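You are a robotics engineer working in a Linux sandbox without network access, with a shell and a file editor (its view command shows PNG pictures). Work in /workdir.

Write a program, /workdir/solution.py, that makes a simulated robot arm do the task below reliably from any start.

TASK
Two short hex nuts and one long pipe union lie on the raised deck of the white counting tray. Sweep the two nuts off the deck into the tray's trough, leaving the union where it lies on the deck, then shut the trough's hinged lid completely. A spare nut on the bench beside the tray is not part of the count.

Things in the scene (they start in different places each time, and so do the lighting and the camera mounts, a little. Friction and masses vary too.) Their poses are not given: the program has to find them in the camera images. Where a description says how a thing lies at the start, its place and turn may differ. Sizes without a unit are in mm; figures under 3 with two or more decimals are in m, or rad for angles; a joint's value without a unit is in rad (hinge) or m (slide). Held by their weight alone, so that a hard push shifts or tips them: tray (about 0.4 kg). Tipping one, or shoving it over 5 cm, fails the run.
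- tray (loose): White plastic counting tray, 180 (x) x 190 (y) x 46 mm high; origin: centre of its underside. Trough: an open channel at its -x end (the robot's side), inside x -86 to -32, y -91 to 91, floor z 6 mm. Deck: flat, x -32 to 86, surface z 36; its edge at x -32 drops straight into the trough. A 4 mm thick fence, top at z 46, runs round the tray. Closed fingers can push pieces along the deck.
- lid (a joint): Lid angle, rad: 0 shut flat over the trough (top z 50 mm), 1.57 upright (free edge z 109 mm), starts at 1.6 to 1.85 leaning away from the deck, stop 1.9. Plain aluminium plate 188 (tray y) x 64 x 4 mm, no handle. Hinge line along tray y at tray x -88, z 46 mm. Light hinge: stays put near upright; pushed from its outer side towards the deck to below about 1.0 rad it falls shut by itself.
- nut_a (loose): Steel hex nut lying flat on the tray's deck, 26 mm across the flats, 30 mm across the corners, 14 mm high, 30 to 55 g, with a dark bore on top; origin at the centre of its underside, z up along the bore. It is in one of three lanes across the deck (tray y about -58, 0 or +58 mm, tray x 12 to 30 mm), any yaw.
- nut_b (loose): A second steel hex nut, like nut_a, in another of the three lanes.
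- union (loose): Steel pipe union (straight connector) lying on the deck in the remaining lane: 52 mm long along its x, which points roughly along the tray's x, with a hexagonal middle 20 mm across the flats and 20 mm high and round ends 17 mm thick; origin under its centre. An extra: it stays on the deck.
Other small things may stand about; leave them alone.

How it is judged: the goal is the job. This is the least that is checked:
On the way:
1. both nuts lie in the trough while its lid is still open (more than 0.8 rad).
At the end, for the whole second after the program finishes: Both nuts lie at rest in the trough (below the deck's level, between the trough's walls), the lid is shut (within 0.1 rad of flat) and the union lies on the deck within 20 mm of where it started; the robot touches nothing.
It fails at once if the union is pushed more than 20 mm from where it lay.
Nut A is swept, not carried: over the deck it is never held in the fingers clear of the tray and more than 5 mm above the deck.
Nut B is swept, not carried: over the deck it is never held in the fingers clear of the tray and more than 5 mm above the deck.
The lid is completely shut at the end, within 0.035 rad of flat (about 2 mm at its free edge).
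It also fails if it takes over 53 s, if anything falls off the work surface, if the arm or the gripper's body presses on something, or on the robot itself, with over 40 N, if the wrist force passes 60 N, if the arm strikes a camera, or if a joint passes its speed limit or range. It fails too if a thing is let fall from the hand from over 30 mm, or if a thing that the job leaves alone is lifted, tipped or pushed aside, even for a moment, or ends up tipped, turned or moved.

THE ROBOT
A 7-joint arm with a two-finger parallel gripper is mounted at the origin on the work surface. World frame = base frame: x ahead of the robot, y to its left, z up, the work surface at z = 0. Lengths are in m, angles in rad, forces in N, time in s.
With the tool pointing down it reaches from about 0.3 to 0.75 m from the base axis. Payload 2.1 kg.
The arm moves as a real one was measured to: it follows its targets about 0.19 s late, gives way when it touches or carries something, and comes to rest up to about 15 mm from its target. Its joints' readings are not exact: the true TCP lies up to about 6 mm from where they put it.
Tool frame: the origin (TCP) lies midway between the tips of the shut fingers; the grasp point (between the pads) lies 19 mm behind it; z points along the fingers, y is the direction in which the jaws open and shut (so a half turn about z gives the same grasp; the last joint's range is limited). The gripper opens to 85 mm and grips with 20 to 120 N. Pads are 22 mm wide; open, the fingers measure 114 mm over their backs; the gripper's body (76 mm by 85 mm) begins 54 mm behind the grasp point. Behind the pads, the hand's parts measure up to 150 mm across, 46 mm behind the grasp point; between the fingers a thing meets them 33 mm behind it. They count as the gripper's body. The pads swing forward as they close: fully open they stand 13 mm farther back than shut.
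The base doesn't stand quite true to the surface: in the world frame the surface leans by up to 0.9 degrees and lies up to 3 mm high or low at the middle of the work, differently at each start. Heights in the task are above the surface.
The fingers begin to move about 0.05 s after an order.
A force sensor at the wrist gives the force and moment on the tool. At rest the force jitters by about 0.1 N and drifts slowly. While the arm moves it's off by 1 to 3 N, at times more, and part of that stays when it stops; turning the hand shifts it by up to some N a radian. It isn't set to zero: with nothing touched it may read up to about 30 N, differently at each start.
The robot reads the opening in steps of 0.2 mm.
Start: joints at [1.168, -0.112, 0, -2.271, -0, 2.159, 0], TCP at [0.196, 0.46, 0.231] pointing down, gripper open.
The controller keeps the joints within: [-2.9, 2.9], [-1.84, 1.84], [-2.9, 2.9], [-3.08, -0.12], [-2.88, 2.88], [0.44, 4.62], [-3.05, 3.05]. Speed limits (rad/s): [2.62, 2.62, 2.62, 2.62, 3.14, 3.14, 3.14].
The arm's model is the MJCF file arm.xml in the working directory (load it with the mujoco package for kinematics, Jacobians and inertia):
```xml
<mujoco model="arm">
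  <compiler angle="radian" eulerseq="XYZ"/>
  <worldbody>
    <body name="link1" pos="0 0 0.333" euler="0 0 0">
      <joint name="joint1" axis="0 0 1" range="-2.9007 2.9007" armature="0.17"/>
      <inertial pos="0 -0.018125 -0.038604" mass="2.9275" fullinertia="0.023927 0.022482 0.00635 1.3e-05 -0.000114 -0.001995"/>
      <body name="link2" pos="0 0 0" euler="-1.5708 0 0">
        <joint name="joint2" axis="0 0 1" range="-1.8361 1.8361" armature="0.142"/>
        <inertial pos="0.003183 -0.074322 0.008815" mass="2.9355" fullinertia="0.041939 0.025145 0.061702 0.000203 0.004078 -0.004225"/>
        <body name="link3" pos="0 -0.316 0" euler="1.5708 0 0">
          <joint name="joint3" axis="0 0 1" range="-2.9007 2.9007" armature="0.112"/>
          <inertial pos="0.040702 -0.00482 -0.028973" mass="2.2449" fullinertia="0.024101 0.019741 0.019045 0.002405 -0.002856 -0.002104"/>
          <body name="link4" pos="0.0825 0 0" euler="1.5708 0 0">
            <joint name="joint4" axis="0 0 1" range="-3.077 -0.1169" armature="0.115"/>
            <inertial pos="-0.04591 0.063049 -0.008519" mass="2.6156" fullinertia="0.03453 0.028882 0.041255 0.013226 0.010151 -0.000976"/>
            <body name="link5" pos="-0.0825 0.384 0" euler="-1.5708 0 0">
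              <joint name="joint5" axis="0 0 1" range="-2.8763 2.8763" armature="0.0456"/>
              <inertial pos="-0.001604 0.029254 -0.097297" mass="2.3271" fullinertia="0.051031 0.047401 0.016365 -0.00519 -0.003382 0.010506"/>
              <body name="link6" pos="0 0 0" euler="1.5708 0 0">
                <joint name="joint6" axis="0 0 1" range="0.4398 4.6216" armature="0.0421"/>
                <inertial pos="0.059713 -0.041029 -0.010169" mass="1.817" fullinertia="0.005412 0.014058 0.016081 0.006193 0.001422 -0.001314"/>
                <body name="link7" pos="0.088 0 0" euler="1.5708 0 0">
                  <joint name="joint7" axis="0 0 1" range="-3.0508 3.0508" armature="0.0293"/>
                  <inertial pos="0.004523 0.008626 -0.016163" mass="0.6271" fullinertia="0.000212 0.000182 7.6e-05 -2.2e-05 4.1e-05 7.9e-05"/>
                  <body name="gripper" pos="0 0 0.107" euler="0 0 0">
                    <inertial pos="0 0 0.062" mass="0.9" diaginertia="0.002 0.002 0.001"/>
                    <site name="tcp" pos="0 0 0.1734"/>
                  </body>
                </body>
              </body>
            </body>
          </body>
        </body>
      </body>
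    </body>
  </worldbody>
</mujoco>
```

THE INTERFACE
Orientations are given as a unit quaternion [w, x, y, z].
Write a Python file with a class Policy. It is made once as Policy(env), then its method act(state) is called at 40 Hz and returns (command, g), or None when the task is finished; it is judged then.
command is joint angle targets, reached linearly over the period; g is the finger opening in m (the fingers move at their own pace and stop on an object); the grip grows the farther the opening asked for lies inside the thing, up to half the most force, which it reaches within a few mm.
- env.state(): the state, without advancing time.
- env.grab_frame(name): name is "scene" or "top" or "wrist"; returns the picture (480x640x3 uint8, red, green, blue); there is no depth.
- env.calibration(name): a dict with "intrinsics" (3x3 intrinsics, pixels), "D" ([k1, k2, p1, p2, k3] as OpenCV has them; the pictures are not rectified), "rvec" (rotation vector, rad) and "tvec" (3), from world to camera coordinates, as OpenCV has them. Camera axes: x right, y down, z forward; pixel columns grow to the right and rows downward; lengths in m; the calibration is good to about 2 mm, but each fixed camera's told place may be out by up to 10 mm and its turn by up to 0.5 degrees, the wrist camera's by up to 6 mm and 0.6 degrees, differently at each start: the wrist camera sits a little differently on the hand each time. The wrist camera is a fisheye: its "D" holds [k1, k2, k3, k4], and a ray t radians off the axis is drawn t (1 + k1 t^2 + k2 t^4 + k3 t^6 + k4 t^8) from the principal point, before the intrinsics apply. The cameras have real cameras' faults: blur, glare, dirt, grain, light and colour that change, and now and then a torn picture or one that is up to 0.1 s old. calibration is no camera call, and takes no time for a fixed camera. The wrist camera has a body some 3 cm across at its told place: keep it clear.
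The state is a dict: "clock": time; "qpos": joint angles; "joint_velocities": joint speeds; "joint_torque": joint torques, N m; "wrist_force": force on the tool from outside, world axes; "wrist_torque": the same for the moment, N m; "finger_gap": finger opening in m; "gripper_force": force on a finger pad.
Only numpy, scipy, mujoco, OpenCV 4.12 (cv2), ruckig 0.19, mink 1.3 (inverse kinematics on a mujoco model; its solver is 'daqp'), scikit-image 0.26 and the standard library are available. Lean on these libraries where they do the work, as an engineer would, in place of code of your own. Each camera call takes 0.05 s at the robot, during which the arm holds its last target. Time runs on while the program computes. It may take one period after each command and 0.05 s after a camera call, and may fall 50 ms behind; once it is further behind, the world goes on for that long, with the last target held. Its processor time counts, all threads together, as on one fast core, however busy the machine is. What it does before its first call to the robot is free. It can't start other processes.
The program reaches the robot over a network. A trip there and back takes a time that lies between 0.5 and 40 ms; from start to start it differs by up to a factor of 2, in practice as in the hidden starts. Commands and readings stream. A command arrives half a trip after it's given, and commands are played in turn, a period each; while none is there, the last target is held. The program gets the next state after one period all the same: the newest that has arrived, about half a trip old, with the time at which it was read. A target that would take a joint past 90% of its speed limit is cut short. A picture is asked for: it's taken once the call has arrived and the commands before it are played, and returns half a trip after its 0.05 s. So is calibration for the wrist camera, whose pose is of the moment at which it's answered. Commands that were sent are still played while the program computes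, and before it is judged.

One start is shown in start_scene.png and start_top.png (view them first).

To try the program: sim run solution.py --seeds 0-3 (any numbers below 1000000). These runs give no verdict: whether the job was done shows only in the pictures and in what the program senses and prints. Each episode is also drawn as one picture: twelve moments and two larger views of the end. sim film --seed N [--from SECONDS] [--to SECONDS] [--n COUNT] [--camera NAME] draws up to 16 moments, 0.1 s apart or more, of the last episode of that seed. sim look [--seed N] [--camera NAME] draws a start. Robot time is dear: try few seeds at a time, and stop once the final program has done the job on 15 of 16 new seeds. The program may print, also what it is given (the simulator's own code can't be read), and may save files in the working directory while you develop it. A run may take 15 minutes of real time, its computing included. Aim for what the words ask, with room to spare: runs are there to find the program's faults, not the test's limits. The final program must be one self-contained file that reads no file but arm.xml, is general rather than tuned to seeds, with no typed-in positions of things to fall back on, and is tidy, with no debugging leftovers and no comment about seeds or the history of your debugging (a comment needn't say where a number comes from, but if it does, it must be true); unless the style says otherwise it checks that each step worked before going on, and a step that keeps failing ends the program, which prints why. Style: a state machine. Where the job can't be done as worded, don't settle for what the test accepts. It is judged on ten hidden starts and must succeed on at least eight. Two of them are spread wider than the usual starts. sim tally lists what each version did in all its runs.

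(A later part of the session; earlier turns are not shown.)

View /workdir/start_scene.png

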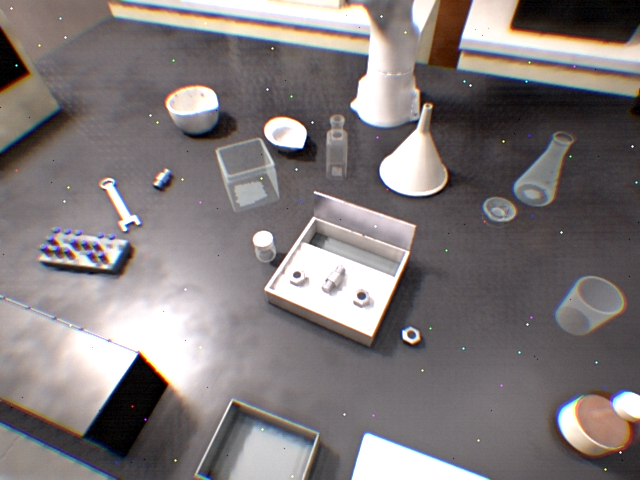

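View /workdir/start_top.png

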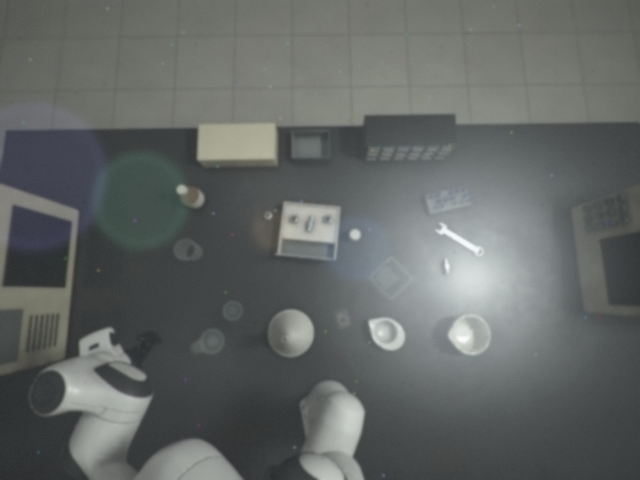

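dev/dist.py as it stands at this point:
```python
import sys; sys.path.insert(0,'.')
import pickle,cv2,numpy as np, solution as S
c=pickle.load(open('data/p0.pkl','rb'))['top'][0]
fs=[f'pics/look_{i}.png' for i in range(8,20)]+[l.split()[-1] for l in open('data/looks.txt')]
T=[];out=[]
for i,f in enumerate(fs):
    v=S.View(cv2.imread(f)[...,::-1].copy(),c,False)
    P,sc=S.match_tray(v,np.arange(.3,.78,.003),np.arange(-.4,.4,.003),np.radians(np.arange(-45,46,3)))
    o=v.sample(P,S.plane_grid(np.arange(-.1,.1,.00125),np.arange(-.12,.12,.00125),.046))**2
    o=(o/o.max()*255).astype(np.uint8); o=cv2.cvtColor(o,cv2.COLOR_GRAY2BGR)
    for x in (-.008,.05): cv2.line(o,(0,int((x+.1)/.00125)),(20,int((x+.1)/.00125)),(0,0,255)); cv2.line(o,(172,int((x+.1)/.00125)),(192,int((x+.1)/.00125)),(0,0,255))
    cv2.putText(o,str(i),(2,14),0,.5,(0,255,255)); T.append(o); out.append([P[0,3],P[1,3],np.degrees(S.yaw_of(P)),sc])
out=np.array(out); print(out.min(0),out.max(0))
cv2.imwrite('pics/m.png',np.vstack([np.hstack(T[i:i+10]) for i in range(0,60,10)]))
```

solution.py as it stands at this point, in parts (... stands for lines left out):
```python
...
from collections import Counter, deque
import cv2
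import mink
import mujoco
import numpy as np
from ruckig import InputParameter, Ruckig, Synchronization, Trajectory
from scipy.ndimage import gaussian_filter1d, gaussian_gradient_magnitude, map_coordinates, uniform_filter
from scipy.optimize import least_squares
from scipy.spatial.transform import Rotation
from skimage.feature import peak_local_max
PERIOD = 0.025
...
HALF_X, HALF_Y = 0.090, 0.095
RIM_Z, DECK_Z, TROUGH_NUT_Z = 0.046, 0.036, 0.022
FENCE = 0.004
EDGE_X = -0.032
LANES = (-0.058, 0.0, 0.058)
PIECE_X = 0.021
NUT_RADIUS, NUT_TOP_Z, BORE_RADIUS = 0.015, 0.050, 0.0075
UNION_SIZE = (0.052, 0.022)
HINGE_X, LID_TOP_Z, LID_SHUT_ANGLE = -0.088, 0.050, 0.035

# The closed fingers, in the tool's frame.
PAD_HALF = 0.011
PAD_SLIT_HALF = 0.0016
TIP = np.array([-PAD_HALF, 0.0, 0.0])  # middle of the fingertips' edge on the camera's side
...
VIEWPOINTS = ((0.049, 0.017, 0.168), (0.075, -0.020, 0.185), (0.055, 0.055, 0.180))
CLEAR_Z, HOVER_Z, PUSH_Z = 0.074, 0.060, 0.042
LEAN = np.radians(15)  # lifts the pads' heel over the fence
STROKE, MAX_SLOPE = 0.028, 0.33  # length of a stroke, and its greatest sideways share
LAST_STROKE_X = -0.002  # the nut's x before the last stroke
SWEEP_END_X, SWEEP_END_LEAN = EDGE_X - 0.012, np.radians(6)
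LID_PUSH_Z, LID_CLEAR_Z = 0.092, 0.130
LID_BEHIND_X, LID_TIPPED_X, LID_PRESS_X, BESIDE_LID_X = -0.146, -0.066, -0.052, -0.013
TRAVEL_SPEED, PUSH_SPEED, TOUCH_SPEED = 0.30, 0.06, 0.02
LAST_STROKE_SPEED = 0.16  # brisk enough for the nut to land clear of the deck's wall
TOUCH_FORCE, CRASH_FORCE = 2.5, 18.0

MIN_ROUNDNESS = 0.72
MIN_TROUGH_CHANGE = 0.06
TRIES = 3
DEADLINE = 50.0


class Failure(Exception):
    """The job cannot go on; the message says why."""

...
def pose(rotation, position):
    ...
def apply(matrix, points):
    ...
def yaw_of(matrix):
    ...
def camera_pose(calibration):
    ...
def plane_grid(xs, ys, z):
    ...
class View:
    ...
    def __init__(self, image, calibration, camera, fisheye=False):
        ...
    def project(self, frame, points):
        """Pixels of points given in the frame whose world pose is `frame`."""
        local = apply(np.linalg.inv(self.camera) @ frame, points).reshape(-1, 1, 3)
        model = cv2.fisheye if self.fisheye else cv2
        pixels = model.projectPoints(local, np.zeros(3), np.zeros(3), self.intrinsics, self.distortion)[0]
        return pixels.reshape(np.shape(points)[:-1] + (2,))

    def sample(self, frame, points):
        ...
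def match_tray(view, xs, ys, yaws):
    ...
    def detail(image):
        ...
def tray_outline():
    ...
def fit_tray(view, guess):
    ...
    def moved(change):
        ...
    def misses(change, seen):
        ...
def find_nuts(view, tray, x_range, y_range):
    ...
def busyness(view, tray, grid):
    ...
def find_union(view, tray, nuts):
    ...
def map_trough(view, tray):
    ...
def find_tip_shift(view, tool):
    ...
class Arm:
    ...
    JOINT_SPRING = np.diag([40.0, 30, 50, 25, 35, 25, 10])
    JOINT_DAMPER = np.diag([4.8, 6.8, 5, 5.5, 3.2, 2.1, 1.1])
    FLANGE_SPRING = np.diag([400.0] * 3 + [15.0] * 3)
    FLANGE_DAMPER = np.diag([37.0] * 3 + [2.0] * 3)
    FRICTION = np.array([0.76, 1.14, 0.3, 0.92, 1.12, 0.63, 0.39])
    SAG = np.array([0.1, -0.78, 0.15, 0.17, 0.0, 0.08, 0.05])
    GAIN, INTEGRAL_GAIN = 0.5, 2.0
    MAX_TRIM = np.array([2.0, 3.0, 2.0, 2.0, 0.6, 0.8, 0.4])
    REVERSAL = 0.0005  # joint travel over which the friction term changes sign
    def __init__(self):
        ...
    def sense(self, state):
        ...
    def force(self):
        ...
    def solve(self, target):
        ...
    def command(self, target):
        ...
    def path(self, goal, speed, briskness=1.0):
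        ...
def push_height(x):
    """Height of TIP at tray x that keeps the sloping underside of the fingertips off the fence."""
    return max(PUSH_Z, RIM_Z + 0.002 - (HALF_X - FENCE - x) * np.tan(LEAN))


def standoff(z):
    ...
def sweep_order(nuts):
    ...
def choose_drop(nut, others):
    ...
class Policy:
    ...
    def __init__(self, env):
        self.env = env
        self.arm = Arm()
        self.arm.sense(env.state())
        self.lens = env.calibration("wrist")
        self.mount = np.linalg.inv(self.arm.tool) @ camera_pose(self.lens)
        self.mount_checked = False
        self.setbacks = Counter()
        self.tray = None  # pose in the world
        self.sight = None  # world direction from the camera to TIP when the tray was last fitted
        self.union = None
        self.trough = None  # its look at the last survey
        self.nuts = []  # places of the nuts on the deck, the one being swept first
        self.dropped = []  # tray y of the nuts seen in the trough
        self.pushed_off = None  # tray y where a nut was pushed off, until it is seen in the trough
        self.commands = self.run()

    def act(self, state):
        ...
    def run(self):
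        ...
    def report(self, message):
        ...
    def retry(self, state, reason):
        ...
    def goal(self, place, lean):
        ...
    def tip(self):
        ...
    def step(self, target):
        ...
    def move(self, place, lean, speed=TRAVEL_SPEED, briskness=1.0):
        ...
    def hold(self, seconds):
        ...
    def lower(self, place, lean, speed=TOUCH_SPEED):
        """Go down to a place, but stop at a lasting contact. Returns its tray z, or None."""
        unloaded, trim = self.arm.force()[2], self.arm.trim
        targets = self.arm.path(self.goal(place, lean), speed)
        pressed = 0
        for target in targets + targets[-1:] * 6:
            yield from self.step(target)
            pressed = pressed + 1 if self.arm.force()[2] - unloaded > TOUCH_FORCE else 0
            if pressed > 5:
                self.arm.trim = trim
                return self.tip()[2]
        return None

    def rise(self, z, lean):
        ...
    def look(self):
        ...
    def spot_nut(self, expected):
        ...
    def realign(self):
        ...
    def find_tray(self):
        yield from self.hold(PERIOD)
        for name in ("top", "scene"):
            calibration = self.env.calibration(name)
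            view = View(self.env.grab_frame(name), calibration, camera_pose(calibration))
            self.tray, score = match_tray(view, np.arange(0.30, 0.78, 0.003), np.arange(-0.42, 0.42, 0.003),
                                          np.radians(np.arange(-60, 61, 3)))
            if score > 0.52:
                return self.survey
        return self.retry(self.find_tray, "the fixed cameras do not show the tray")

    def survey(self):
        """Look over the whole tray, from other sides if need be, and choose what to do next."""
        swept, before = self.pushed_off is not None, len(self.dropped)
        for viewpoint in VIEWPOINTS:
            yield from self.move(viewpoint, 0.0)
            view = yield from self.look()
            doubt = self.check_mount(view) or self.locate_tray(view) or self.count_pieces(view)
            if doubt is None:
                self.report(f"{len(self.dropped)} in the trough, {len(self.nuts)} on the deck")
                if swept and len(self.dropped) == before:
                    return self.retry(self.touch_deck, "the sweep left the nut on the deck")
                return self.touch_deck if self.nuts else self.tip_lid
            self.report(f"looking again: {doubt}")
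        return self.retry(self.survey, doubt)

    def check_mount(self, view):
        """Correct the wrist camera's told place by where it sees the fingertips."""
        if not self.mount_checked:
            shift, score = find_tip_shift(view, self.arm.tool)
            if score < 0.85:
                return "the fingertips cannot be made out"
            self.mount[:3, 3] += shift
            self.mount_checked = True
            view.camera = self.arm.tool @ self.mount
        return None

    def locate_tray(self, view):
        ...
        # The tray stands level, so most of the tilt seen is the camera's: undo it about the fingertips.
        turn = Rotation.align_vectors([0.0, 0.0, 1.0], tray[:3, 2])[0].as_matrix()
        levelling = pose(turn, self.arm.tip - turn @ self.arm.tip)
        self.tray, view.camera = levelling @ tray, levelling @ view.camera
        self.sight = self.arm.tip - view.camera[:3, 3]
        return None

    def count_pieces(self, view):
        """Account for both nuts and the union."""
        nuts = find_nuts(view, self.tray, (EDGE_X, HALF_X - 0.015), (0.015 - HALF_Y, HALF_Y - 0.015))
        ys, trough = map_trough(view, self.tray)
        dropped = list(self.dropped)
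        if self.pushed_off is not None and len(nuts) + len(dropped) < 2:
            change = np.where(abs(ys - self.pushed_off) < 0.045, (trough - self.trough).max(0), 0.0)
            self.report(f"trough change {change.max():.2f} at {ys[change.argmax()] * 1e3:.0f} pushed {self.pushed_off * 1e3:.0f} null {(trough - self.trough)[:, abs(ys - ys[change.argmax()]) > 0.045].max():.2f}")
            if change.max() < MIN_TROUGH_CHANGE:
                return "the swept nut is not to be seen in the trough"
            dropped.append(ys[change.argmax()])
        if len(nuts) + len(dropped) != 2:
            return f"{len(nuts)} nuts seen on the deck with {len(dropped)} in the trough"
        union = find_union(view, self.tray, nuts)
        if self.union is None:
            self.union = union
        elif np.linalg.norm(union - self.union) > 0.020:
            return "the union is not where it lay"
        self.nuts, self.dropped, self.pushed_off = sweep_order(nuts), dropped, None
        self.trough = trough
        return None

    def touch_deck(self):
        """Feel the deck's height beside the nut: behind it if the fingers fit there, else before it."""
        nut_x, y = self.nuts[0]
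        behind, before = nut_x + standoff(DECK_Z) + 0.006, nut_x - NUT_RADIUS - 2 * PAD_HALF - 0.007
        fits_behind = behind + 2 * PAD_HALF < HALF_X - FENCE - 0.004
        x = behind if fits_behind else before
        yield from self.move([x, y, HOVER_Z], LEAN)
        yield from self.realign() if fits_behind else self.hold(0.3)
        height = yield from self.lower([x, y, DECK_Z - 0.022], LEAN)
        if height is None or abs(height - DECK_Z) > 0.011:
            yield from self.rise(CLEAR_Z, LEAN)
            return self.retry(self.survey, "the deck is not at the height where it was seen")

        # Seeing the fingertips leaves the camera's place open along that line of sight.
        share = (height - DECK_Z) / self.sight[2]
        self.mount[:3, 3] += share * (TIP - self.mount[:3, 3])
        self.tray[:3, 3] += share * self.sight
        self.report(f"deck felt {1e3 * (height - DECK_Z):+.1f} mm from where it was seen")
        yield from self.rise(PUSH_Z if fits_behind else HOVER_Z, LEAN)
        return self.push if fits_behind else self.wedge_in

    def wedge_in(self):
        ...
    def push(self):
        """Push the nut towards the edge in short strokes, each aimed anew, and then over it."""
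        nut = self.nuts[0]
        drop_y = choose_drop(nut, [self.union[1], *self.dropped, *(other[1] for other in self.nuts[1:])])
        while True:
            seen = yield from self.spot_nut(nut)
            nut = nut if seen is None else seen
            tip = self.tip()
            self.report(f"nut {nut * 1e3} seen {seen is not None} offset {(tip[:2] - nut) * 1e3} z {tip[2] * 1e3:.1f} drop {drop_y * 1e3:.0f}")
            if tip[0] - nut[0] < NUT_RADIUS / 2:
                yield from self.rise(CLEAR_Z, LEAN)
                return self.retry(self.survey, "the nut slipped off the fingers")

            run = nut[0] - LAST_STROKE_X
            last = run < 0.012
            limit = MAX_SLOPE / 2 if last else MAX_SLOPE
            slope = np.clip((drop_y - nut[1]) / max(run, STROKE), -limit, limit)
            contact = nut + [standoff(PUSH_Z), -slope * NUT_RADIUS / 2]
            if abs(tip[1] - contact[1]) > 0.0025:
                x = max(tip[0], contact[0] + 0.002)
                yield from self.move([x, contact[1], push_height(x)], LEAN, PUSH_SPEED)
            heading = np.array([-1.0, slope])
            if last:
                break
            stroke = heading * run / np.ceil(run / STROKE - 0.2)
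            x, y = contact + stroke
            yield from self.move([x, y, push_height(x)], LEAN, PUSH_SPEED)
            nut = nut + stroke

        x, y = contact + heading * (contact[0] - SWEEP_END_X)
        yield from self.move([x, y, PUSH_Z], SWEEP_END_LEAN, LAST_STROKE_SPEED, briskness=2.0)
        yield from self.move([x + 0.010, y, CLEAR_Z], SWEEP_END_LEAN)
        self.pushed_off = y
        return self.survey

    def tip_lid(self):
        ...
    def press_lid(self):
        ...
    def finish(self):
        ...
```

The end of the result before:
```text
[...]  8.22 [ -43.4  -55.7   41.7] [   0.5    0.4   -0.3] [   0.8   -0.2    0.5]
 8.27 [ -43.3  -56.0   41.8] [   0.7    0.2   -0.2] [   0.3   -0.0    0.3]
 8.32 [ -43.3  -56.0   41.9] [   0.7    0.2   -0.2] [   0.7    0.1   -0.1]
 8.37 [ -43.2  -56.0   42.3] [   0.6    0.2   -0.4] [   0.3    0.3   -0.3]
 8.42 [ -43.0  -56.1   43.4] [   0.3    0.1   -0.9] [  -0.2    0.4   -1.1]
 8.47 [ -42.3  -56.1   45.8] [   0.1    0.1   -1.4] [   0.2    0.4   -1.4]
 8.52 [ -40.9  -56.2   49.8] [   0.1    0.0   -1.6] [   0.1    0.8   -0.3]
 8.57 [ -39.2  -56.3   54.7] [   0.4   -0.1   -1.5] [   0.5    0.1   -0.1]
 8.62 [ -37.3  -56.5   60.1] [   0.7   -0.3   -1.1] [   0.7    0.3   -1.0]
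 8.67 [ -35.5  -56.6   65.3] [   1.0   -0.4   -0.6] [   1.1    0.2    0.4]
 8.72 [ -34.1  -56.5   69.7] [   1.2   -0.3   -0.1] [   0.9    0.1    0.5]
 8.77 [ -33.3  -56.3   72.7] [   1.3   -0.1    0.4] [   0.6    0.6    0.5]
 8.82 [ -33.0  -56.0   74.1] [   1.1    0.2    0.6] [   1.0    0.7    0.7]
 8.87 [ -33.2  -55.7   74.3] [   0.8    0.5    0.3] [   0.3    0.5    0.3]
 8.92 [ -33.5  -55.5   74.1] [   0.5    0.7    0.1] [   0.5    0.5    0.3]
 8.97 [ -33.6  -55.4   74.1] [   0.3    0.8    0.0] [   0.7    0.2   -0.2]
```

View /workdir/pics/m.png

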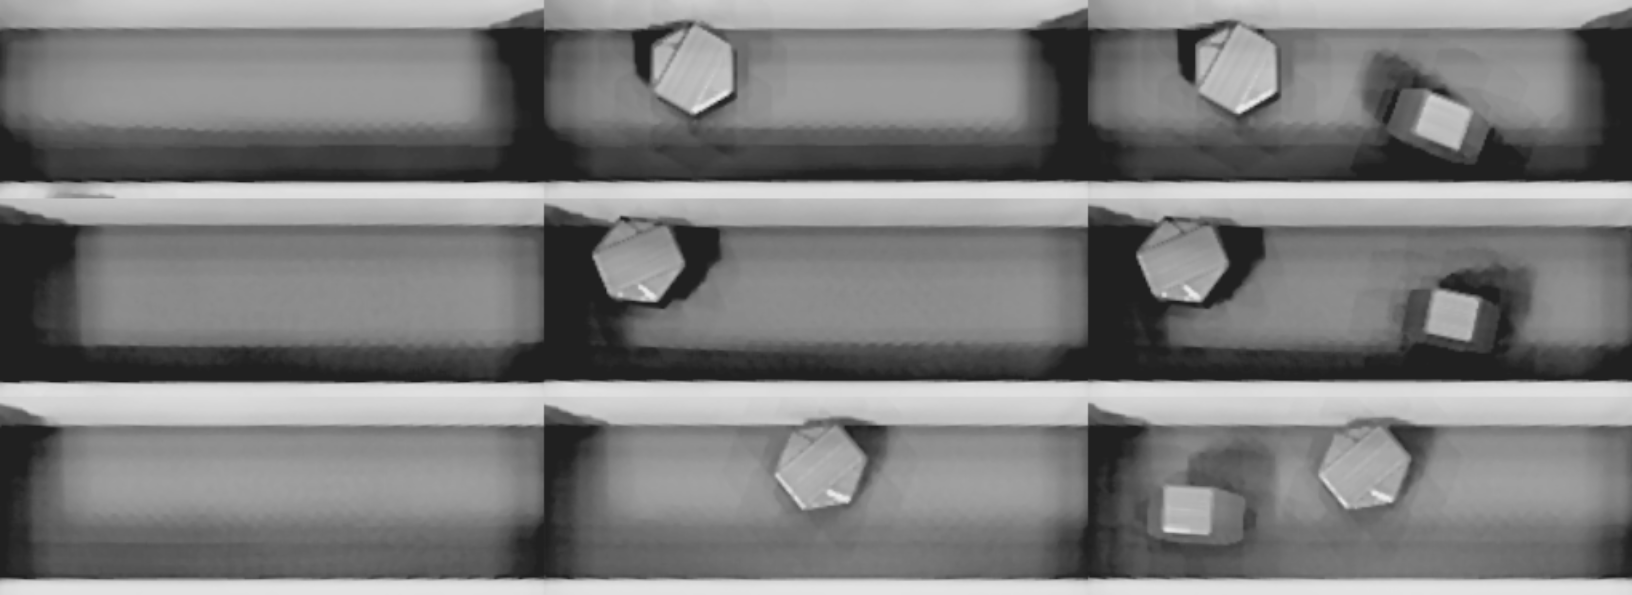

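```bash
cd /workdir; cat > dev/h.py <<'E'
import sys; sys.path.insert(0,'.')
import pickle,cv2,numpy as np, solution as S
D=pickle.load(open('data/p0.pkl','rb'))
def ray(n,uv):
    c=D[n][0]; T=S.camera_pose(c); x=cv2.undistortPoints(np.array([[uv]],float),c['intrinsics'],c['D'])[0,0]; return T[:3,3],T[:3,:3]@np.r_[x,1]
for name,base,top in [('funnel',(425,166),(444,97)),('flask',(543,190),(577,137)),('bottle',(349,160),(351,108)),('brown',(545,428),(597,408)),('beaker',(570,295),(588,270))]:
    o,d=ray('scene',base); p=o-d*o[2]/d[2]; o,d=ray('scene',top); t=np.dot(p[:2]-o[:2],d[:2])/np.dot(d[:2],d[:2]); print(name,p[:2].round(3),(o+t*d).round(3))
E
python dev/h.py; sed -i 's/^out=np.array(out);.*/out=np.array(out); r=np.hypot(out[:,0],out[:,1]); np.set_printoptions(precision=2,suppress=True); [print(k,[(int(i),out[i,:3]) for i in np.argsort(v)[:3]]) for k,v in dict(far=-r,near=out[:,0],left=-out[:,1],right=out[:,1]).items()]/; s/c,False)/c,S.camera_pose(c))/' dev/dist.py; python dev/dist.py
```

```text
funnel [0.201 0.124] [0.201 0.12  0.182]
flask [0.168 0.388] [0.167 0.385 0.146]
bottle [ 0.253 -0.045] [ 0.255 -0.052  0.141]
brown [0.684 0.423] [0.685 0.424 0.129]
beaker [0.43  0.452] [0.425 0.444 0.074]
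far [(48, array([ 0.69, -0.11,  6.  ])), (27, array([ 0.69,  0.03, -9.  ])), (25, array([ 0.68, -0.14, -3.  ]))]
near [(19, array([  0.45,   0.19, -18.  ])), (28, array([  0.48,   0.12, -21.  ])), (30, array([ 0.49, -0.1 ,  3.  ]))]
left [(19, array([  0.45,   0.19, -18.  ])), (41, array([ 0.63,  0.16, 12.  ])), (58, array([  0.56,   0.14, -21.  ]))]
right [(38, array([ 0.53, -0.19,  3.  ])), (43, array([ 0.54, -0.14, 12.  ])), (31, array([ 0.53, -0.14,  6.  ]))]
```

```bash
cd /workdir; python - <<'E'
import re
s=open('solution.py').read()
def rep(a,b):
    global s
    assert s.count(a)==1,(s.count(a),a)
    s=s.replace(a,b)
s=re.sub(r' *self\.report\(f"(realign|nut \{|trough change).*\n','',s)
rep('''        pixels = model.projectPoints(local, np.zeros(3), np.zeros(3), self.intrinsics, self.distortion)[0]
        return pixels.reshape(np.shape(points)[:-1] + (2,))
''','''        pixels = [model.projectPoints(part, np.zeros(3), np.zeros(3), self.intrinsics, self.distortion)[0]
                  for part in np.array_split(local, len(local) // 2000 + 1)]  # small batches run faster
        return np.vstack(pixels).reshape(np.shape(points)[:-1] + (2,))
''')
rep("        self.env = env\n","        cv2.setNumThreads(1)\n        self.env = env\n")
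rep('''        pressed = 0
        for target in targets + targets[-1:] * 6:
            yield from self.step(target)
            pressed = pressed + 1 if self.arm.force()[2] - unloaded > TOUCH_FORCE else 0
            if pressed > 5:
                self.arm.trim = trim
                return self.tip()[2]
        return None
''','''        pressing = deque(maxlen=6)  # heights over the latest unbroken run of force
        for target in targets + targets[-1:] * pressing.maxlen:
            yield from self.step(target)
            if self.arm.force()[2] - unloaded > TOUCH_FORCE:
                pressing.append(self.tip()[2])
            else:
                pressing.clear()
            if len(pressing) == pressing.maxlen and np.ptp(pressing) < 0.001:
                self.arm.trim = trim  # drop what wound up against the contact
                return pressing[-1]
        return None
''')
rep('"""Go down to a place, but stop at a lasting contact. Returns its tray z, or None."""','"""Go down to a place, but stop if the fingertips stall on something. Returns its tray z, or None."""')
rep("    return max(PUSH_Z, RIM_Z + 0.002 - (HALF_X - FENCE - x) * np.tan(LEAN))","    return max(PUSH_Z, RIM_Z + 0.002 - max(HALF_X - FENCE - x, 0.0) * np.tan(LEAN))")
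rep("        self.pushed_off = None  # tray y where a nut was pushed off, until it is seen in the trough\n","        self.swept = False  # a sweep has ended and its outcome is still to be seen\n")
rep("        self.pushed_off = y\n","        self.swept = True\n")
a=s.index('    def survey('); b=s.index('    def check_mount(')
s=s[:a]+'''    def survey(self):
        """Look over the whole tray, from other sides if need be, and choose what to do next."""
        due_in_trough = len(self.dropped) + self.swept
        for viewpoint in VIEWPOINTS:
            yield from self.move(viewpoint, 0.0)
            view = yield from self.look()
            doubt = self.check_mount(view) or self.locate_tray(view) or self.count_pieces(view)
            if doubt is None:
                break
            self.report(f"in doubt: {doubt}")
        else:
            return self.retry(self.survey, doubt)
        self.swept = False
        self.report(f"nuts in the trough: {len(self.dropped)}, on the deck: {len(self.nuts)}")
        if len(self.dropped) < due_in_trough:
            return self.retry(self.touch_deck, "the sweep left the nut on the deck")
        return self.touch_deck if self.nuts else self.tip_lid

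'''+s[b:]
a=s.index('    def count_pieces('); b=s.index('    def touch_deck(')
s=s[:a]+'''    def count_pieces(self, view):
        """Account for both nuts and the union."""
        nuts = find_nuts(view, self.tray, (EDGE_X, HALF_X - NUT_RADIUS), (NUT_RADIUS - HALF_Y, HALF_Y - NUT_RADIUS))
        ys, trough = map_trough(view, self.tray)
        dropped = list(self.dropped)
        if self.trough is not None and len(nuts) + len(dropped) < NUT_COUNT:
            change = (trough - self.trough).max(0)
            if change.max() > MIN_TROUGH_CHANGE:
                dropped.append(ys[change.argmax()])
        if len(nuts) + len(dropped) != NUT_COUNT:
            return f"the nuts do not add up ({len(dropped)} in the trough, {len(nuts)} on the deck)"
        union = find_union(view, self.tray, nuts)
        if self.union is None:
            self.union = union
        elif np.linalg.norm(union - self.union) > UNION_LEEWAY:
            return "the union is not where it lay"
        self.nuts, self.dropped, self.trough = sweep_order(nuts), dropped, trough
        return None

'''+s[b:]
rep("UNION_SIZE = (0.052, 0.022)","NUT_COUNT = 2\nUNION_SIZE, UNION_LEEWAY = (0.052, 0.022), 0.020")
rep("if score < 0.85:","if score < MIN_TIP_MATCH:")
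rep("if score > 0.52:","if score > MIN_TRAY_MATCH:")
rep('''MIN_ROUNDNESS = 0.72
MIN_TROUGH_CHANGE = 0.06
''','''# What a picture must show to be believed.
MIN_TRAY_MATCH, MIN_TIP_MATCH, MIN_ROUNDNESS, MIN_TROUGH_CHANGE = 0.52, 0.78, 0.72, 0.06

''')
open('solution.py','w').write(s)
E
cat solution.py
```

```text
"""Sweep two nuts off a counting tray's deck into its trough, then shut the lid.

The fixed cameras find the tray roughly, the wrist camera finds it and the nuts
exactly, and a light touch finds the height of the deck. The closed fingers
push each nut towards the robot, so the wrist camera keeps it in view.

Lengths are in m. Places called "on the tray" are in the tray's own frame.
"""
from collections import Counter, deque

import cv2
import mink
import mujoco
import numpy as np
from ruckig import InputParameter, Ruckig, Synchronization, Trajectory
from scipy.ndimage import gaussian_filter1d, gaussian_gradient_magnitude, map_coordinates, uniform_filter
from scipy.optimize import least_squares
from scipy.spatial.transform import Rotation
from skimage.feature import peak_local_max

PERIOD = 0.025

# The tray and its pieces, in the tray's frame.
HALF_X, HALF_Y = 0.090, 0.095
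RIM_Z, DECK_Z, TROUGH_NUT_Z = 0.046, 0.036, 0.022
FENCE = 0.004
EDGE_X = -0.032
LANES = (-0.058, 0.0, 0.058)
PIECE_X = 0.021
NUT_RADIUS, NUT_TOP_Z, BORE_RADIUS = 0.015, 0.050, 0.0075
NUT_COUNT = 2
UNION_SIZE, UNION_LEEWAY = (0.052, 0.022), 0.020
HINGE_X, LID_TOP_Z, LID_SHUT_ANGLE = -0.088, 0.050, 0.035

# The closed fingers, in the tool's frame.
PAD_HALF = 0.011
PAD_SLIT_HALF = 0.0016
TIP = np.array([-PAD_HALF, 0.0, 0.0])  # middle of the fingertips' edge on the camera's side

# Places of TIP on the tray, and how it moves.
VIEWPOINTS = ((0.049, 0.017, 0.168), (0.075, -0.020, 0.185), (0.055, 0.055, 0.180))
CLEAR_Z, HOVER_Z, PUSH_Z = 0.074, 0.060, 0.042
LEAN = np.radians(15)  # lifts the pads' heel over the fence
STROKE, MAX_SLOPE = 0.028, 0.33  # length of a stroke, and its greatest sideways share
LAST_STROKE_X = -0.002  # the nut's x before the last stroke
SWEEP_END_X, SWEEP_END_LEAN = EDGE_X - 0.012, np.radians(6)
LID_PUSH_Z, LID_CLEAR_Z = 0.092, 0.130
LID_BEHIND_X, LID_TIPPED_X, LID_PRESS_X, BESIDE_LID_X = -0.146, -0.066, -0.052, -0.013
TRAVEL_SPEED, PUSH_SPEED, TOUCH_SPEED = 0.30, 0.06, 0.02
LAST_STROKE_SPEED = 0.16  # brisk enough for the nut to land clear of the deck's wall
TOUCH_FORCE, CRASH_FORCE = 2.5, 18.0

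# What a picture must show to be believed.
MIN_TRAY_MATCH, MIN_TIP_MATCH, MIN_ROUNDNESS, MIN_TROUGH_CHANGE = 0.52, 0.78, 0.72, 0.06

TRIES = 3
DEADLINE = 50.0


class Failure(Exception):
    """The job cannot go on; the message says why."""


# ---------------------------------------------------------------- geometry

def pose(rotation, position):
    matrix = np.eye(4)
    matrix[:3, :3], matrix[:3, 3] = rotation, position
    return matrix


def apply(matrix, points):
    return np.asarray(points) @ matrix[:3, :3].T + matrix[:3, 3]


def yaw_of(matrix):
    return np.arctan2(matrix[1, 0], matrix[0, 0])


def camera_pose(calibration):
    return np.linalg.inv(pose(cv2.Rodrigues(calibration["rvec"])[0], calibration["tvec"]))


def plane_grid(xs, ys, z):
    """Points of a level plane; rows run along x and columns along y."""
    x, y = np.meshgrid(xs, ys, indexing="ij")
    return np.stack([x, y, np.full_like(x, z)], -1)


# ------------------------------------------------------------------ vision

class View:
    """A grey picture with the model and the world pose of its camera."""

    def __init__(self, image, calibration, camera, fisheye=False):
        self.grey = cv2.cvtColor(cv2.medianBlur(image, 3), cv2.COLOR_RGB2GRAY).astype(np.float32)
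        self.intrinsics, self.distortion = calibration["intrinsics"], calibration["D"]
        self.camera, self.fisheye = camera, fisheye

    def project(self, frame, points):
        """Pixels of points given in the frame whose world pose is `frame`."""
        local = apply(np.linalg.inv(self.camera) @ frame, points).reshape(-1, 1, 3)
        model = cv2.fisheye if self.fisheye else cv2
        pixels = [model.projectPoints(part, np.zeros(3), np.zeros(3), self.intrinsics, self.distortion)[0]
                  for part in np.array_split(local, len(local) // 2000 + 1)]  # small batches run faster
        return np.vstack(pixels).reshape(np.shape(points)[:-1] + (2,))

    def sample(self, frame, points):
        """Brightness at points, on a square-root scale that evens out the grain."""
        pixels = self.project(frame, points)
        values = map_coordinates(self.grey, [pixels[..., 1], pixels[..., 0]], order=1, mode="nearest")
        return np.sqrt(values + 4.0)


def match_tray(view, xs, ys, yaws):
    """Best level tray pose among the given places and turns, and its correlation."""
    step, half = xs[1] - xs[0], 0.135
    n = round(half / step)

    def detail(image):
        return image - cv2.GaussianBlur(image, (0, 0), 0.036 / step)

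    wide_xs, wide_ys = (a[0] + step * np.arange(-n, len(a) + n) for a in (xs, ys))
    plan = detail(view.sample(np.eye(4), plane_grid(wide_xs, wide_ys, RIM_Z - 0.004)))
    offsets = step * np.arange(-n, n + 1)
    grid = plane_grid(offsets, offsets, 0.0)
    best_score, best = -1.0, None
    for yaw in yaws:
        turn = Rotation.from_euler("z", yaw).as_matrix()
        x, y, _ = np.moveaxis(grid @ turn, -1, 0)
        template = ((abs(x) < HALF_X) & (abs(y) < HALF_Y)).astype(np.float32)
        template[(x > FENCE - HALF_X) & (x < EDGE_X) & (abs(y) < HALF_Y - FENCE)] = 0.3
        for lane in LANES:
            template[np.hypot(x - PIECE_X, y - lane) < NUT_RADIUS] = 0.5
        template = detail(cv2.GaussianBlur(template, (0, 0), 1.2))
        _, score, _, (j, i) = cv2.minMaxLoc(cv2.matchTemplate(plan, template, cv2.TM_CCOEFF_NORMED))
        if score > best_score:
            best_score, best = score, pose(turn, [xs[i], ys[j], 0.0])
    return best, best_score


def tray_outline():
    """Points on the tray's clearest edges, their bright-to-dark normals and edge numbers."""
    along_x, along_y = np.linspace(-0.075, 0.082, 30), np.linspace(-0.080, 0.080, 30)
    edges = [(plane_grid(along_x, [HALF_Y], RIM_Z), (0, 1, 0)),
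             (plane_grid(along_x, [-HALF_Y], RIM_Z), (0, -1, 0)),
             (plane_grid([HALF_X], along_y, RIM_Z), (1, 0, 0)),
             (plane_grid([EDGE_X], along_y, DECK_Z), (-1, 0, 0))]
    points = np.vstack([grid.reshape(-1, 3) for grid, _ in edges])
    normals = np.repeat([normal for _, normal in edges], len(along_x), axis=0).astype(float)
    return points, normals, np.repeat(np.arange(len(edges)), len(along_x))


def fit_tray(view, guess):
    """Tray pose fitted to its edges, or None if the picture does not bear it out."""
    points, normals, edge = tray_outline()
    prior_weight = np.array([10.0, 10.0, 30.0, 15.0, 15.0, 3.0])

    def moved(change):
        return guess @ pose(Rotation.from_rotvec(change[3:]).as_matrix(), change[:3])

    def misses(change, seen):
        """How far from its edge each sight line crosses that edge's level, in mm."""
        to_tray = np.linalg.inv(moved(change))
        eye = apply(to_tray, view.camera[:3, 3])
        rays = apply(to_tray, seen) - eye
        hits = eye + rays * ((points[:, 2] - eye[2]) / rays[:, 2])[:, None]
        return 1e3 * np.sum((hits - points) * normals, axis=1)

    change = np.zeros(6)
    for reach in (0.010, 0.005, 0.002):
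        offsets = np.arange(-reach - 0.001, reach + 0.001, 0.0002)
        lines = points[:, None] + offsets[None, :, None] * normals[:, None]
        fall = -gaussian_filter1d(view.sample(moved(change), lines), 3, axis=1, order=1)
        seen = apply(moved(change), lines[np.arange(len(lines)), fall.argmax(1)])
        change = least_squares(lambda c: np.r_[misses(c, seen), prior_weight * c], change,
                               loss="cauchy", f_scale=200 * reach, x_scale=0.01).x
    agree = (abs(misses(change, seen)) < 0.7) & (fall.max(1) > 0.02)
    shares = np.sort(np.bincount(edge, agree) / np.bincount(edge))
    return moved(change) if shares[0] > 0.2 and shares[1] > 0.5 else None


def find_nuts(view, tray, x_range, y_range):
    """Places on the tray of the nuts in an area, found by their round bores, the roundest first."""
    step = 0.0004
    n = round(BORE_RADIUS / step) + 5
    xs, ys = (np.arange(low - n * step, high + n * step, step) for low, high in (x_range, y_range))
    plan = cv2.GaussianBlur(view.sample(tray, plane_grid(xs, ys, NUT_TOP_Z)), (0, 0), 1.2)
    slope_x, slope_y = np.gradient(plan)
    size = np.hypot(slope_x, slope_y) + 0.08
    x, y = np.mgrid[-n:n + 1, -n:n + 1] + 1e-6
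    radius = np.hypot(x, y)
    ring = np.exp(-0.5 * (radius - BORE_RADIUS / step) ** 2)
    ring /= ring.sum()
    outward = sum(cv2.filter2D(slope / size, -1, ring * axis / radius)
                  for slope, axis in ((slope_x, x), (slope_y, y)))
    roundness = abs(outward)  # glare can make the bore the brighter part
    peaks = peak_local_max(roundness, min_distance=round(NUT_RADIUS / step), threshold_abs=MIN_ROUNDNESS,
                           exclude_border=n)
    return [np.array([xs[i], ys[j]]) for i, j in peaks]


def busyness(view, tray, grid):
    """How much edge there is at each point of a grid on the tray, from 0 to 1."""
    slope = gaussian_gradient_magnitude(view.sample(tray, grid), 1.0)
    return slope ** 2 / (slope ** 2 + 0.2 ** 2)


def find_union(view, tray, nuts):
    """Place on the tray of the union: the busiest union-sized patch of the deck that is not a nut."""
    step = 0.0005
    grid = plane_grid(np.arange(-0.024, 0.076, step), np.arange(-0.080, 0.080, step), NUT_TOP_Z)
    busy = busyness(view, tray, grid)
    for nut in nuts:
        busy[np.linalg.norm(grid[..., :2] - nut, axis=-1) < NUT_RADIUS + 0.005] = 0.0
    patches = uniform_filter(busy, np.round(np.array(UNION_SIZE) / step).astype(int), mode="constant")
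    return grid[np.unravel_index(patches.argmax(), patches.shape)][:2]


def map_trough(view, tray):
    """Tray y across the trough, and how busy each nut-sized patch of the trough is."""
    step = 0.0005
    ys = np.arange(-0.084, 0.084, step)
    busy = busyness(view, tray, plane_grid(np.arange(-0.082, -0.036, step), ys, TROUGH_NUT_Z))
    return ys, uniform_filter(busy, round(0.024 / step), mode="constant")


def find_tip_shift(view, tool):
    """Shift of the wrist camera, in the tool's frame, that puts the fingertips where they are seen.

    The closed pads show as two light stripes with a dark slit, which ends at the tip.
    Returns the shift and the correlation with that pattern.
    """
    sight = TIP - apply(np.linalg.inv(tool), view.camera[:3, 3])
    across = np.linalg.svd(sight[None])[2][1:]
    y, z = np.meshgrid(np.linspace(-0.005, 0.005, 15), np.linspace(-0.012, 0.009, 15))
    patch = TIP + np.stack([np.zeros_like(y), y, z], -1)
    pattern = np.tanh((abs(y) - PAD_SLIT_HALF) / 0.0004) * (1 - np.tanh(z / 0.001))
    pattern -= pattern.mean(1, keepdims=True)
    pattern /= np.linalg.norm(pattern)
    shift = np.zeros(3)
    for steps in (np.linspace(-0.009, 0.009, 27), np.linspace(-0.001, 0.001, 11)):
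        shifts = shift + plane_grid(steps, steps, 0.0).reshape(-1, 3)[:, :2] @ across
        values = view.sample(tool, patch - shifts[:, None, None])
        values -= values.mean(2, keepdims=True)
        scores = np.sum(values * pattern, axis=(1, 2)) / (np.linalg.norm(values, axis=(1, 2)) + 0.5)
        shift = shifts[scores.argmax()]
    return shift, scores.max()


# --------------------------------------------------------------------- arm

class Arm:
    """Straight moves of the fingertips, with the arm's lag and friction made up for.

    A target is (x, y, z, yaw, lean): the world place of TIP, the heading of the tool's x axis,
    and how far the top of the hand leans back from that heading.
    """

    # The arm acts as springs and dampers at the joints and at the flange (fitted to its torques).
    JOINT_SPRING = np.diag([40.0, 30, 50, 25, 35, 25, 10])
    JOINT_DAMPER = np.diag([4.8, 6.8, 5, 5.5, 3.2, 2.1, 1.1])
    FLANGE_SPRING = np.diag([400.0] * 3 + [15.0] * 3)
    FLANGE_DAMPER = np.diag([37.0] * 3 + [2.0] * 3)
    FRICTION = np.array([0.76, 1.14, 0.3, 0.92, 1.12, 0.63, 0.39])
    SAG = np.array([0.1, -0.78, 0.15, 0.17, 0.0, 0.08, 0.05])
    GAIN, INTEGRAL_GAIN = 0.5, 2.0
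    MAX_TRIM = np.array([2.0, 3.0, 2.0, 2.0, 0.6, 0.8, 0.4])
    REVERSAL = 0.0005  # joint travel over which the friction term changes sign

    def __init__(self):
        self.model = mujoco.MjModel.from_xml_path("arm.xml")
        self.data = mujoco.MjData(self.model)
        self.plan = mink.Configuration(self.model)
        self.reach = mink.FrameTask("tcp", "site", position_cost=1.0, orientation_cost=0.5)
        self.elbow = mink.PostureTask(self.model, cost=[0, 0, 0.01, 0, 0, 0, 0])
        self.elbow.set_target(np.zeros(7))
        self.planned = deque(maxlen=8)
        self.forces = deque(maxlen=4)
        self.trim, self.direction, self.speed = np.zeros((3, 7))
        self.state = self.tool = self.tip = self.target = None

    def sense(self, state):
        self.state = state
        self.data.qpos[:] = state["qpos"]
        mujoco.mj_forward(self.model, self.data)
        self.tool = pose(self.data.site("tcp").xmat.reshape(3, 3), self.data.site("tcp").xpos)
        self.tip = apply(self.tool, TIP)
        self.forces.append(state["wrist_force"])
        if self.target is None:
            self.target = np.r_[self.tip, yaw_of(self.tool), 0.0]
            self.plan.update(state["qpos"])
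            self.planned.extend([self.plan.q] * self.planned.maxlen)

    def force(self):
        return np.mean(self.forces, axis=0)

    def solve(self, target):
        turn = mink.SO3.from_rpy_radians(np.pi, -target[4], target[3])
        self.reach.set_target(mink.SE3.from_rotation_and_translation(turn, target[:3] - turn.apply(TIP)))
        for _ in range(2):
            step = mink.solve_ik(self.plan, [self.reach, self.elbow], 1.0, "daqp", damping=1e-5)
            self.plan.integrate_inplace(step, 1.0)
        return self.plan.q

    def command(self, target):
        """Joint targets for the next period."""
        self.target = target
        joints = self.solve(target)
        speed = (joints - self.planned[-1]) / PERIOD
        momentum_change = np.zeros(7)
        mujoco.mj_mulM(self.model, self.data, momentum_change, speed - self.speed)
        self.speed = speed
        self.planned.append(joints)
        self.direction = np.clip(self.direction + speed * PERIOD / self.REVERSAL, -1.0, 1.0)

        jacobian = np.zeros((6, 7))
        mujoco.mj_jacBody(self.model, self.data, jacobian[:3], jacobian[3:], self.model.body("gripper").id)
        spring = self.JOINT_SPRING + jacobian.T @ self.FLANGE_SPRING @ jacobian
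        damper = self.JOINT_DAMPER + jacobian.T @ self.FLANGE_DAMPER @ jacobian

        # The delay is not known exactly, so compare with the nearest of the points that may be due.
        misses = np.array(self.planned)[:-3] - self.state["qpos"]
        miss = np.linalg.pinv(jacobian) @ jacobian @ misses[np.linalg.norm(misses, axis=1).argmin()]
        pull = spring @ miss / (1.0 + np.sum(speed ** 2) / 0.3 ** 2)
        self.trim = np.clip(self.trim + self.INTEGRAL_GAIN * PERIOD * pull, -self.MAX_TRIM, self.MAX_TRIM)
< truncated lines 327-344 >
...---------------------------------- the push

def push_height(x):
    """Height of TIP at tray x that keeps the sloping underside of the fingertips off the fence."""
    return max(PUSH_Z, RIM_Z + 0.002 - max(HALF_X - FENCE - x, 0.0) * np.tan(LEAN))


def standoff(z):
    """Distance along x from a nut's centre to TIP, at height z, when the pads meet one of its corners."""
    return NUT_RADIUS + (NUT_TOP_Z - z) * np.tan(LEAN)


def sweep_order(nuts):
    """The nut nearest the trough goes first, unless the other lies where the fingers must come down."""
    nuts = sorted(nuts, key=lambda nut: nut[0])
    if len(nuts) == 2:
        behind, aside = abs(nuts[1] - nuts[0])
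        if behind < 2 * (NUT_RADIUS + PAD_HALF) + 0.012 and aside < NUT_RADIUS + 0.010:
            nuts.reverse()
    return nuts


def choose_drop(nut, others):
    """Tray y at which a nut is to go over the edge: near its own, but well clear of the others' y."""
    reach = MAX_SLOPE * (nut[0] - EDGE_X)
    ys = np.clip(nut[1] + np.linspace(-reach, reach, 61), -0.068, 0.068)
    crowding = sum(np.maximum(0.0, 0.048 - abs(ys - other)) ** 2 for other in others)
    return ys[np.argmin((ys - nut[1]) ** 2 + 10 * crowding)]


# ------------------------------------------------------- the state machine

class Policy:
    """Each state is a generator that yields joint targets and returns the next state.

    find_tray -> survey -> touch_deck (-> wedge_in) -> push -> survey ... -> tip_lid -> press_lid -> finish
    """

    def __init__(self, env):
        cv2.setNumThreads(1)
        self.env = env
        self.arm = Arm()
        self.arm.sense(env.state())
        self.lens = env.calibration("wrist")
        self.mount = np.linalg.inv(self.arm.tool) @ camera_pose(self.lens)
        self.mount_checked = False
        self.setbacks = Counter()
        self.tray = None  # pose in the world
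        self.sight = None  # world direction from the camera to TIP when the tray was last fitted
        self.union = None
        self.trough = None  # its look at the last survey
        self.nuts = []  # places of the nuts on the deck, the one being swept first
        self.dropped = []  # tray y of the nuts seen in the trough
        self.swept = False  # a sweep has ended and its outcome is still to be seen
        self.commands = self.run()

    def act(self, state):
        self.arm.sense(state)
        joints = next(self.commands, None)
        return None if joints is None else (joints, 0.0)

    def run(self):
        state = self.find_tray
        try:
            while state is not None:
                state = yield from state()
        except Failure as failure:
            self.report(f"stopping: {failure}")
            for target in self.arm.path(self.arm.target + [0, 0, 0.05, 0, 0], TRAVEL_SPEED):
                yield self.arm.command(target)

    def report(self, message):
        print(f"{self.arm.state['clock']:5.1f} s  {message}")

    def retry(self, state, reason):
        """Return the state to try again from, unless the same thing keeps going wrong."""
        self.setbacks[reason] += 1
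        if self.setbacks[reason] >= TRIES:
            raise Failure(reason)
        self.report(f"trying again: {reason}")
        return state

    # Motion and sensing, in the tray's frame.

    def goal(self, place, lean):
        return np.r_[apply(self.tray, place), yaw_of(self.tray), lean]

    def tip(self):
        return apply(np.linalg.inv(self.tray), self.arm.tip)

    def step(self, target):
        if self.arm.state["clock"] > DEADLINE:
            raise Failure("out of time")
        yield self.arm.command(target)

    def move(self, place, lean, speed=TRAVEL_SPEED, briskness=1.0):
        unloaded = self.arm.force()
        for target in self.arm.path(self.goal(place, lean), speed, briskness):
            yield from self.step(target)
            if np.linalg.norm(self.arm.force() - unloaded) > CRASH_FORCE:
                raise Failure("the hand ran into something")

    def hold(self, seconds):
        for _ in range(round(seconds / PERIOD)):
            yield from self.step(self.arm.target)

    def lower(self, place, lean, speed=TOUCH_SPEED):
        """Go down to a place, but stop if the fingertips stall on something. Returns its tray z, or None."""
        unloaded, trim = self.arm.force()[2], self.arm.trim
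        targets = self.arm.path(self.goal(place, lean), speed)
        pressing = deque(maxlen=6)  # heights over the latest unbroken run of force
        for target in targets + targets[-1:] * pressing.maxlen:
            yield from self.step(target)
            if self.arm.force()[2] - unloaded > TOUCH_FORCE:
                pressing.append(self.tip()[2])
            else:
                pressing.clear()
            if len(pressing) == pressing.maxlen and np.ptp(pressing) < 0.001:
                self.arm.trim = trim  # drop what wound up against the contact
                return pressing[-1]
        return None

    def rise(self, z, lean):
        x, y, _ = apply(np.linalg.inv(self.tray), self.arm.target[:3])
        yield from self.move([x, y, z], lean)

    def look(self):
        """A wrist picture from the hand at rest."""
        yield from self.hold(0.3)
        image = self.env.grab_frame("wrist")
        self.arm.sense(self.env.state())
        return View(image, self.lens, self.arm.tool @ self.mount, fisheye=True)

    def spot_nut(self, expected):
        """The place of the nut seen near where one is expected, or None."""
        view = yield from self.look()
        seen = find_nuts(view, self.tray, *((c - 0.014, c + 0.014) for c in expected))
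        return min(seen, key=lambda nut: np.linalg.norm(nut - expected), default=None)

    def realign(self):
        """Shift the tray's pose so that the nut, seen from close by, is at its surveyed place."""
        seen = yield from self.spot_nut(self.nuts[0])
        if seen is not None:
            self.tray = self.tray @ pose(np.eye(3), [*(seen - self.nuts[0]), 0.0])
            self.sight = self.arm.tip - apply(self.arm.tool, self.mount[:3, 3])

    # States.

    def find_tray(self):
        yield from self.hold(PERIOD)
        for name in ("top", "scene"):
            calibration = self.env.calibration(name)
            view = View(self.env.grab_frame(name), calibration, camera_pose(calibration))
            self.tray, score = match_tray(view, np.arange(0.30, 0.78, 0.003), np.arange(-0.42, 0.42, 0.003),
                                          np.radians(np.arange(-60, 61, 3)))
            if score > MIN_TRAY_MATCH:
                return self.survey
        return self.retry(self.find_tray, "the fixed cameras do not show the tray")

    def survey(self):
        """Look over the whole tray, from other sides if need be, and choose what to do next."""
        due_in_trough = len(self.dropped) + self.swept
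        for viewpoint in VIEWPOINTS:
            yield from self.move(viewpoint, 0.0)
            view = yield from self.look()
            doubt = self.check_mount(view) or self.locate_tray(view) or self.count_pieces(view)
            if doubt is None:
                break
            self.report(f"in doubt: {doubt}")
        else:
            return self.retry(self.survey, doubt)
        self.swept = False
        self.report(f"nuts in the trough: {len(self.dropped)}, on the deck: {len(self.nuts)}")
        if len(self.dropped) < due_in_trough:
            return self.retry(self.touch_deck, "the sweep left the nut on the deck")
        return self.touch_deck if self.nuts else self.tip_lid

    def check_mount(self, view):
        """Correct the wrist camera's told place by where it sees the fingertips."""
        if not self.mount_checked:
            shift, score = find_tip_shift(view, self.arm.tool)
            if score < MIN_TIP_MATCH:
                return "the fingertips cannot be made out"
            self.mount[:3, 3] += shift
            self.mount_checked = True
            view.camera = self.arm.tool @ self.mount
        return None

    def locate_tray(self, view):
        near = np.arange(-0.044, 0.045, 0.002)
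        guess, _ = match_tray(view, self.tray[0, 3] + near, self.tray[1, 3] + near,
                              yaw_of(self.tray) + np.radians(np.arange(-8, 9, 2)))
        tray = fit_tray(view, guess)
        if tray is None:
            return "the tray's edges cannot be made out"
        # The tray stands level, so most of the tilt seen is the camera's: undo it about the fingertips.
        turn = Rotation.align_vectors([0.0, 0.0, 1.0], tray[:3, 2])[0].as_matrix()
        levelling = pose(turn, self.arm.tip - turn @ self.arm.tip)
        self.tray, view.camera = levelling @ tray, levelling @ view.camera
        self.sight = self.arm.tip - view.camera[:3, 3]
        return None

    def count_pieces(self, view):
        """Account for both nuts and the union."""
        nuts = find_nuts(view, self.tray, (EDGE_X, HALF_X - NUT_RADIUS), (NUT_RADIUS - HALF_Y, HALF_Y - NUT_RADIUS))
        ys, trough = map_trough(view, self.tray)
        dropped = list(self.dropped)
        if self.trough is not None and len(nuts) + len(dropped) < NUT_COUNT:
            change = (trough - self.trough).max(0)
            if change.max() > MIN_TROUGH_CHANGE:
                dropped.append(ys[change.argmax()])
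        if len(nuts) + len(dropped) != NUT_COUNT:
            return f"the nuts do not add up ({len(dropped)} in the trough, {len(nuts)} on the deck)"
        union = find_union(view, self.tray, nuts)
        if self.union is None:
            self.union = union
        elif np.linalg.norm(union - self.union) > UNION_LEEWAY:
            return "the union is not where it lay"
        self.nuts, self.dropped, self.trough = sweep_order(nuts), dropped, trough
        return None

    def touch_deck(self):
        """Feel the deck's height beside the nut: behind it if the fingers fit there, else before it."""
        nut_x, y = self.nuts[0]
        behind, before = nut_x + standoff(DECK_Z) + 0.006, nut_x - NUT_RADIUS - 2 * PAD_HALF - 0.007
        fits_behind = behind + 2 * PAD_HALF < HALF_X - FENCE - 0.004
        x = behind if fits_behind else before
        yield from self.move([x, y, HOVER_Z], LEAN)
        yield from self.realign() if fits_behind else self.hold(0.3)
        height = yield from self.lower([x, y, DECK_Z - 0.022], LEAN)
        if height is None or abs(height - DECK_Z) > 0.011:
            yield from self.rise(CLEAR_Z, LEAN)
            return self.retry(self.survey, "the deck is not at the height where it was seen")

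        # Seeing the fingertips leaves the camera's place open along that line of sight.
        share = (height - DECK_Z) / self.sight[2]
        self.mount[:3, 3] += share * (TIP - self.mount[:3, 3])
        self.tray[:3, 3] += share * self.sight
        self.report(f"deck felt {1e3 * (height - DECK_Z):+.1f} mm from where it was seen")
        yield from self.rise(PUSH_Z if fits_behind else HOVER_Z, LEAN)
        return self.push if fits_behind else self.wedge_in

    def wedge_in(self):
        """Step over a nut near the fence and dip the fingertips' edge into the gap behind it."""
        nut_x, y = self.nuts[0]
        x = nut_x + standoff(push_height(nut_x + standoff(PUSH_Z))) + 0.0035
        yield from self.move([x, y, HOVER_Z - 0.003], LEAN)
        yield from self.realign()
        if (yield from self.lower([x, y, push_height(x)], LEAN)) is not None:
            yield from self.rise(CLEAR_Z, LEAN)
            return self.retry(self.survey, "the fingertips do not get down behind the nut")
        return self.push

    def push(self):
        """Push the nut towards the edge in short strokes, each aimed anew, and then over it."""
        nut = self.nuts[0]
        drop_y = choose_drop(nut, [self.union[1], *self.dropped, *(other[1] for other in self.nuts[1:])])
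        while True:
            seen = yield from self.spot_nut(nut)
            nut = nut if seen is None else seen
            tip = self.tip()
            if tip[0] - nut[0] < NUT_RADIUS / 2:
                yield from self.rise(CLEAR_Z, LEAN)
                return self.retry(self.survey, "the nut slipped off the fingers")

            run = nut[0] - LAST_STROKE_X
            last = run < 0.012
            limit = MAX_SLOPE / 2 if last else MAX_SLOPE
            slope = np.clip((drop_y - nut[1]) / max(run, STROKE), -limit, limit)
            contact = nut + [standoff(PUSH_Z), -slope * NUT_RADIUS / 2]
            if abs(tip[1] - contact[1]) > 0.0025:
                x = max(tip[0], contact[0] + 0.002)
                yield from self.move([x, contact[1], push_height(x)], LEAN, PUSH_SPEED)
            heading = np.array([-1.0, slope])
            if last:
                break
            stroke = heading * run / np.ceil(run / STROKE - 0.2)
            x, y = contact + stroke
            yield from self.move([x, y, push_height(x)], LEAN, PUSH_SPEED)
            nut = nut + stroke

        x, y = contact + heading * (contact[0] - SWEEP_END_X)
        yield from self.move([x, y, PUSH_Z], SWEEP_END_LEAN, LAST_STROKE_SPEED, briskness=2.0)
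        yield from self.move([x + 0.010, y, CLEAR_Z], SWEEP_END_LEAN)
        self.swept = True
        return self.survey

    def tip_lid(self):
        """Reach over the lid and push it from behind until it falls."""
        yield from self.move([LID_BEHIND_X, 0.0, LID_CLEAR_Z], 0.0)
        yield from self.hold(0.25)
        if (yield from self.lower([LID_BEHIND_X, 0.0, LID_PUSH_Z], 0.0, PUSH_SPEED)) is not None:
            yield from self.rise(LID_CLEAR_Z, 0.0)
            return self.retry(self.tip_lid, "the fingertips do not get down behind the lid")
        yield from self.move([LID_TIPPED_X, 0.0, LID_PUSH_Z], 0.0, PUSH_SPEED)
        yield from self.hold(0.3)
        return self.press_lid

    def press_lid(self):
        """Press the lid home, and tell from its height above the deck whether it is flat."""
        y = -np.copysign(0.050, self.union[1])
        heights = []
        for x, z in ((LID_PRESS_X, LID_TOP_Z), (BESIDE_LID_X, DECK_Z)):
            yield from self.move([x, y, HOVER_Z], 0.0)
            yield from self.hold(0.15)
            heights.append((yield from self.lower([x, y, z - 0.015], 0.0)))
            yield from self.rise(HOVER_Z + 0.003, 0.0)
        if None not in heights:
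            angle = (heights[0] - heights[1] - (LID_TOP_Z - DECK_Z)) / (LID_PRESS_X + 2 * PAD_HALF - HINGE_X)
            self.report(f"lid felt {angle:+.3f} rad from flat")
            if abs(angle) < LID_SHUT_ANGLE:
                return self.finish
        yield from self.rise(LID_CLEAR_Z + 0.010, 0.0)
        return self.retry(self.tip_lid, "the lid is not felt to lie flat")

    def finish(self):
        yield from self.rise(LID_PUSH_Z, 0.0)
        yield from self.hold(0.2)
        self.report("done: both nuts are in the trough and the lid is shut")
        return None
```

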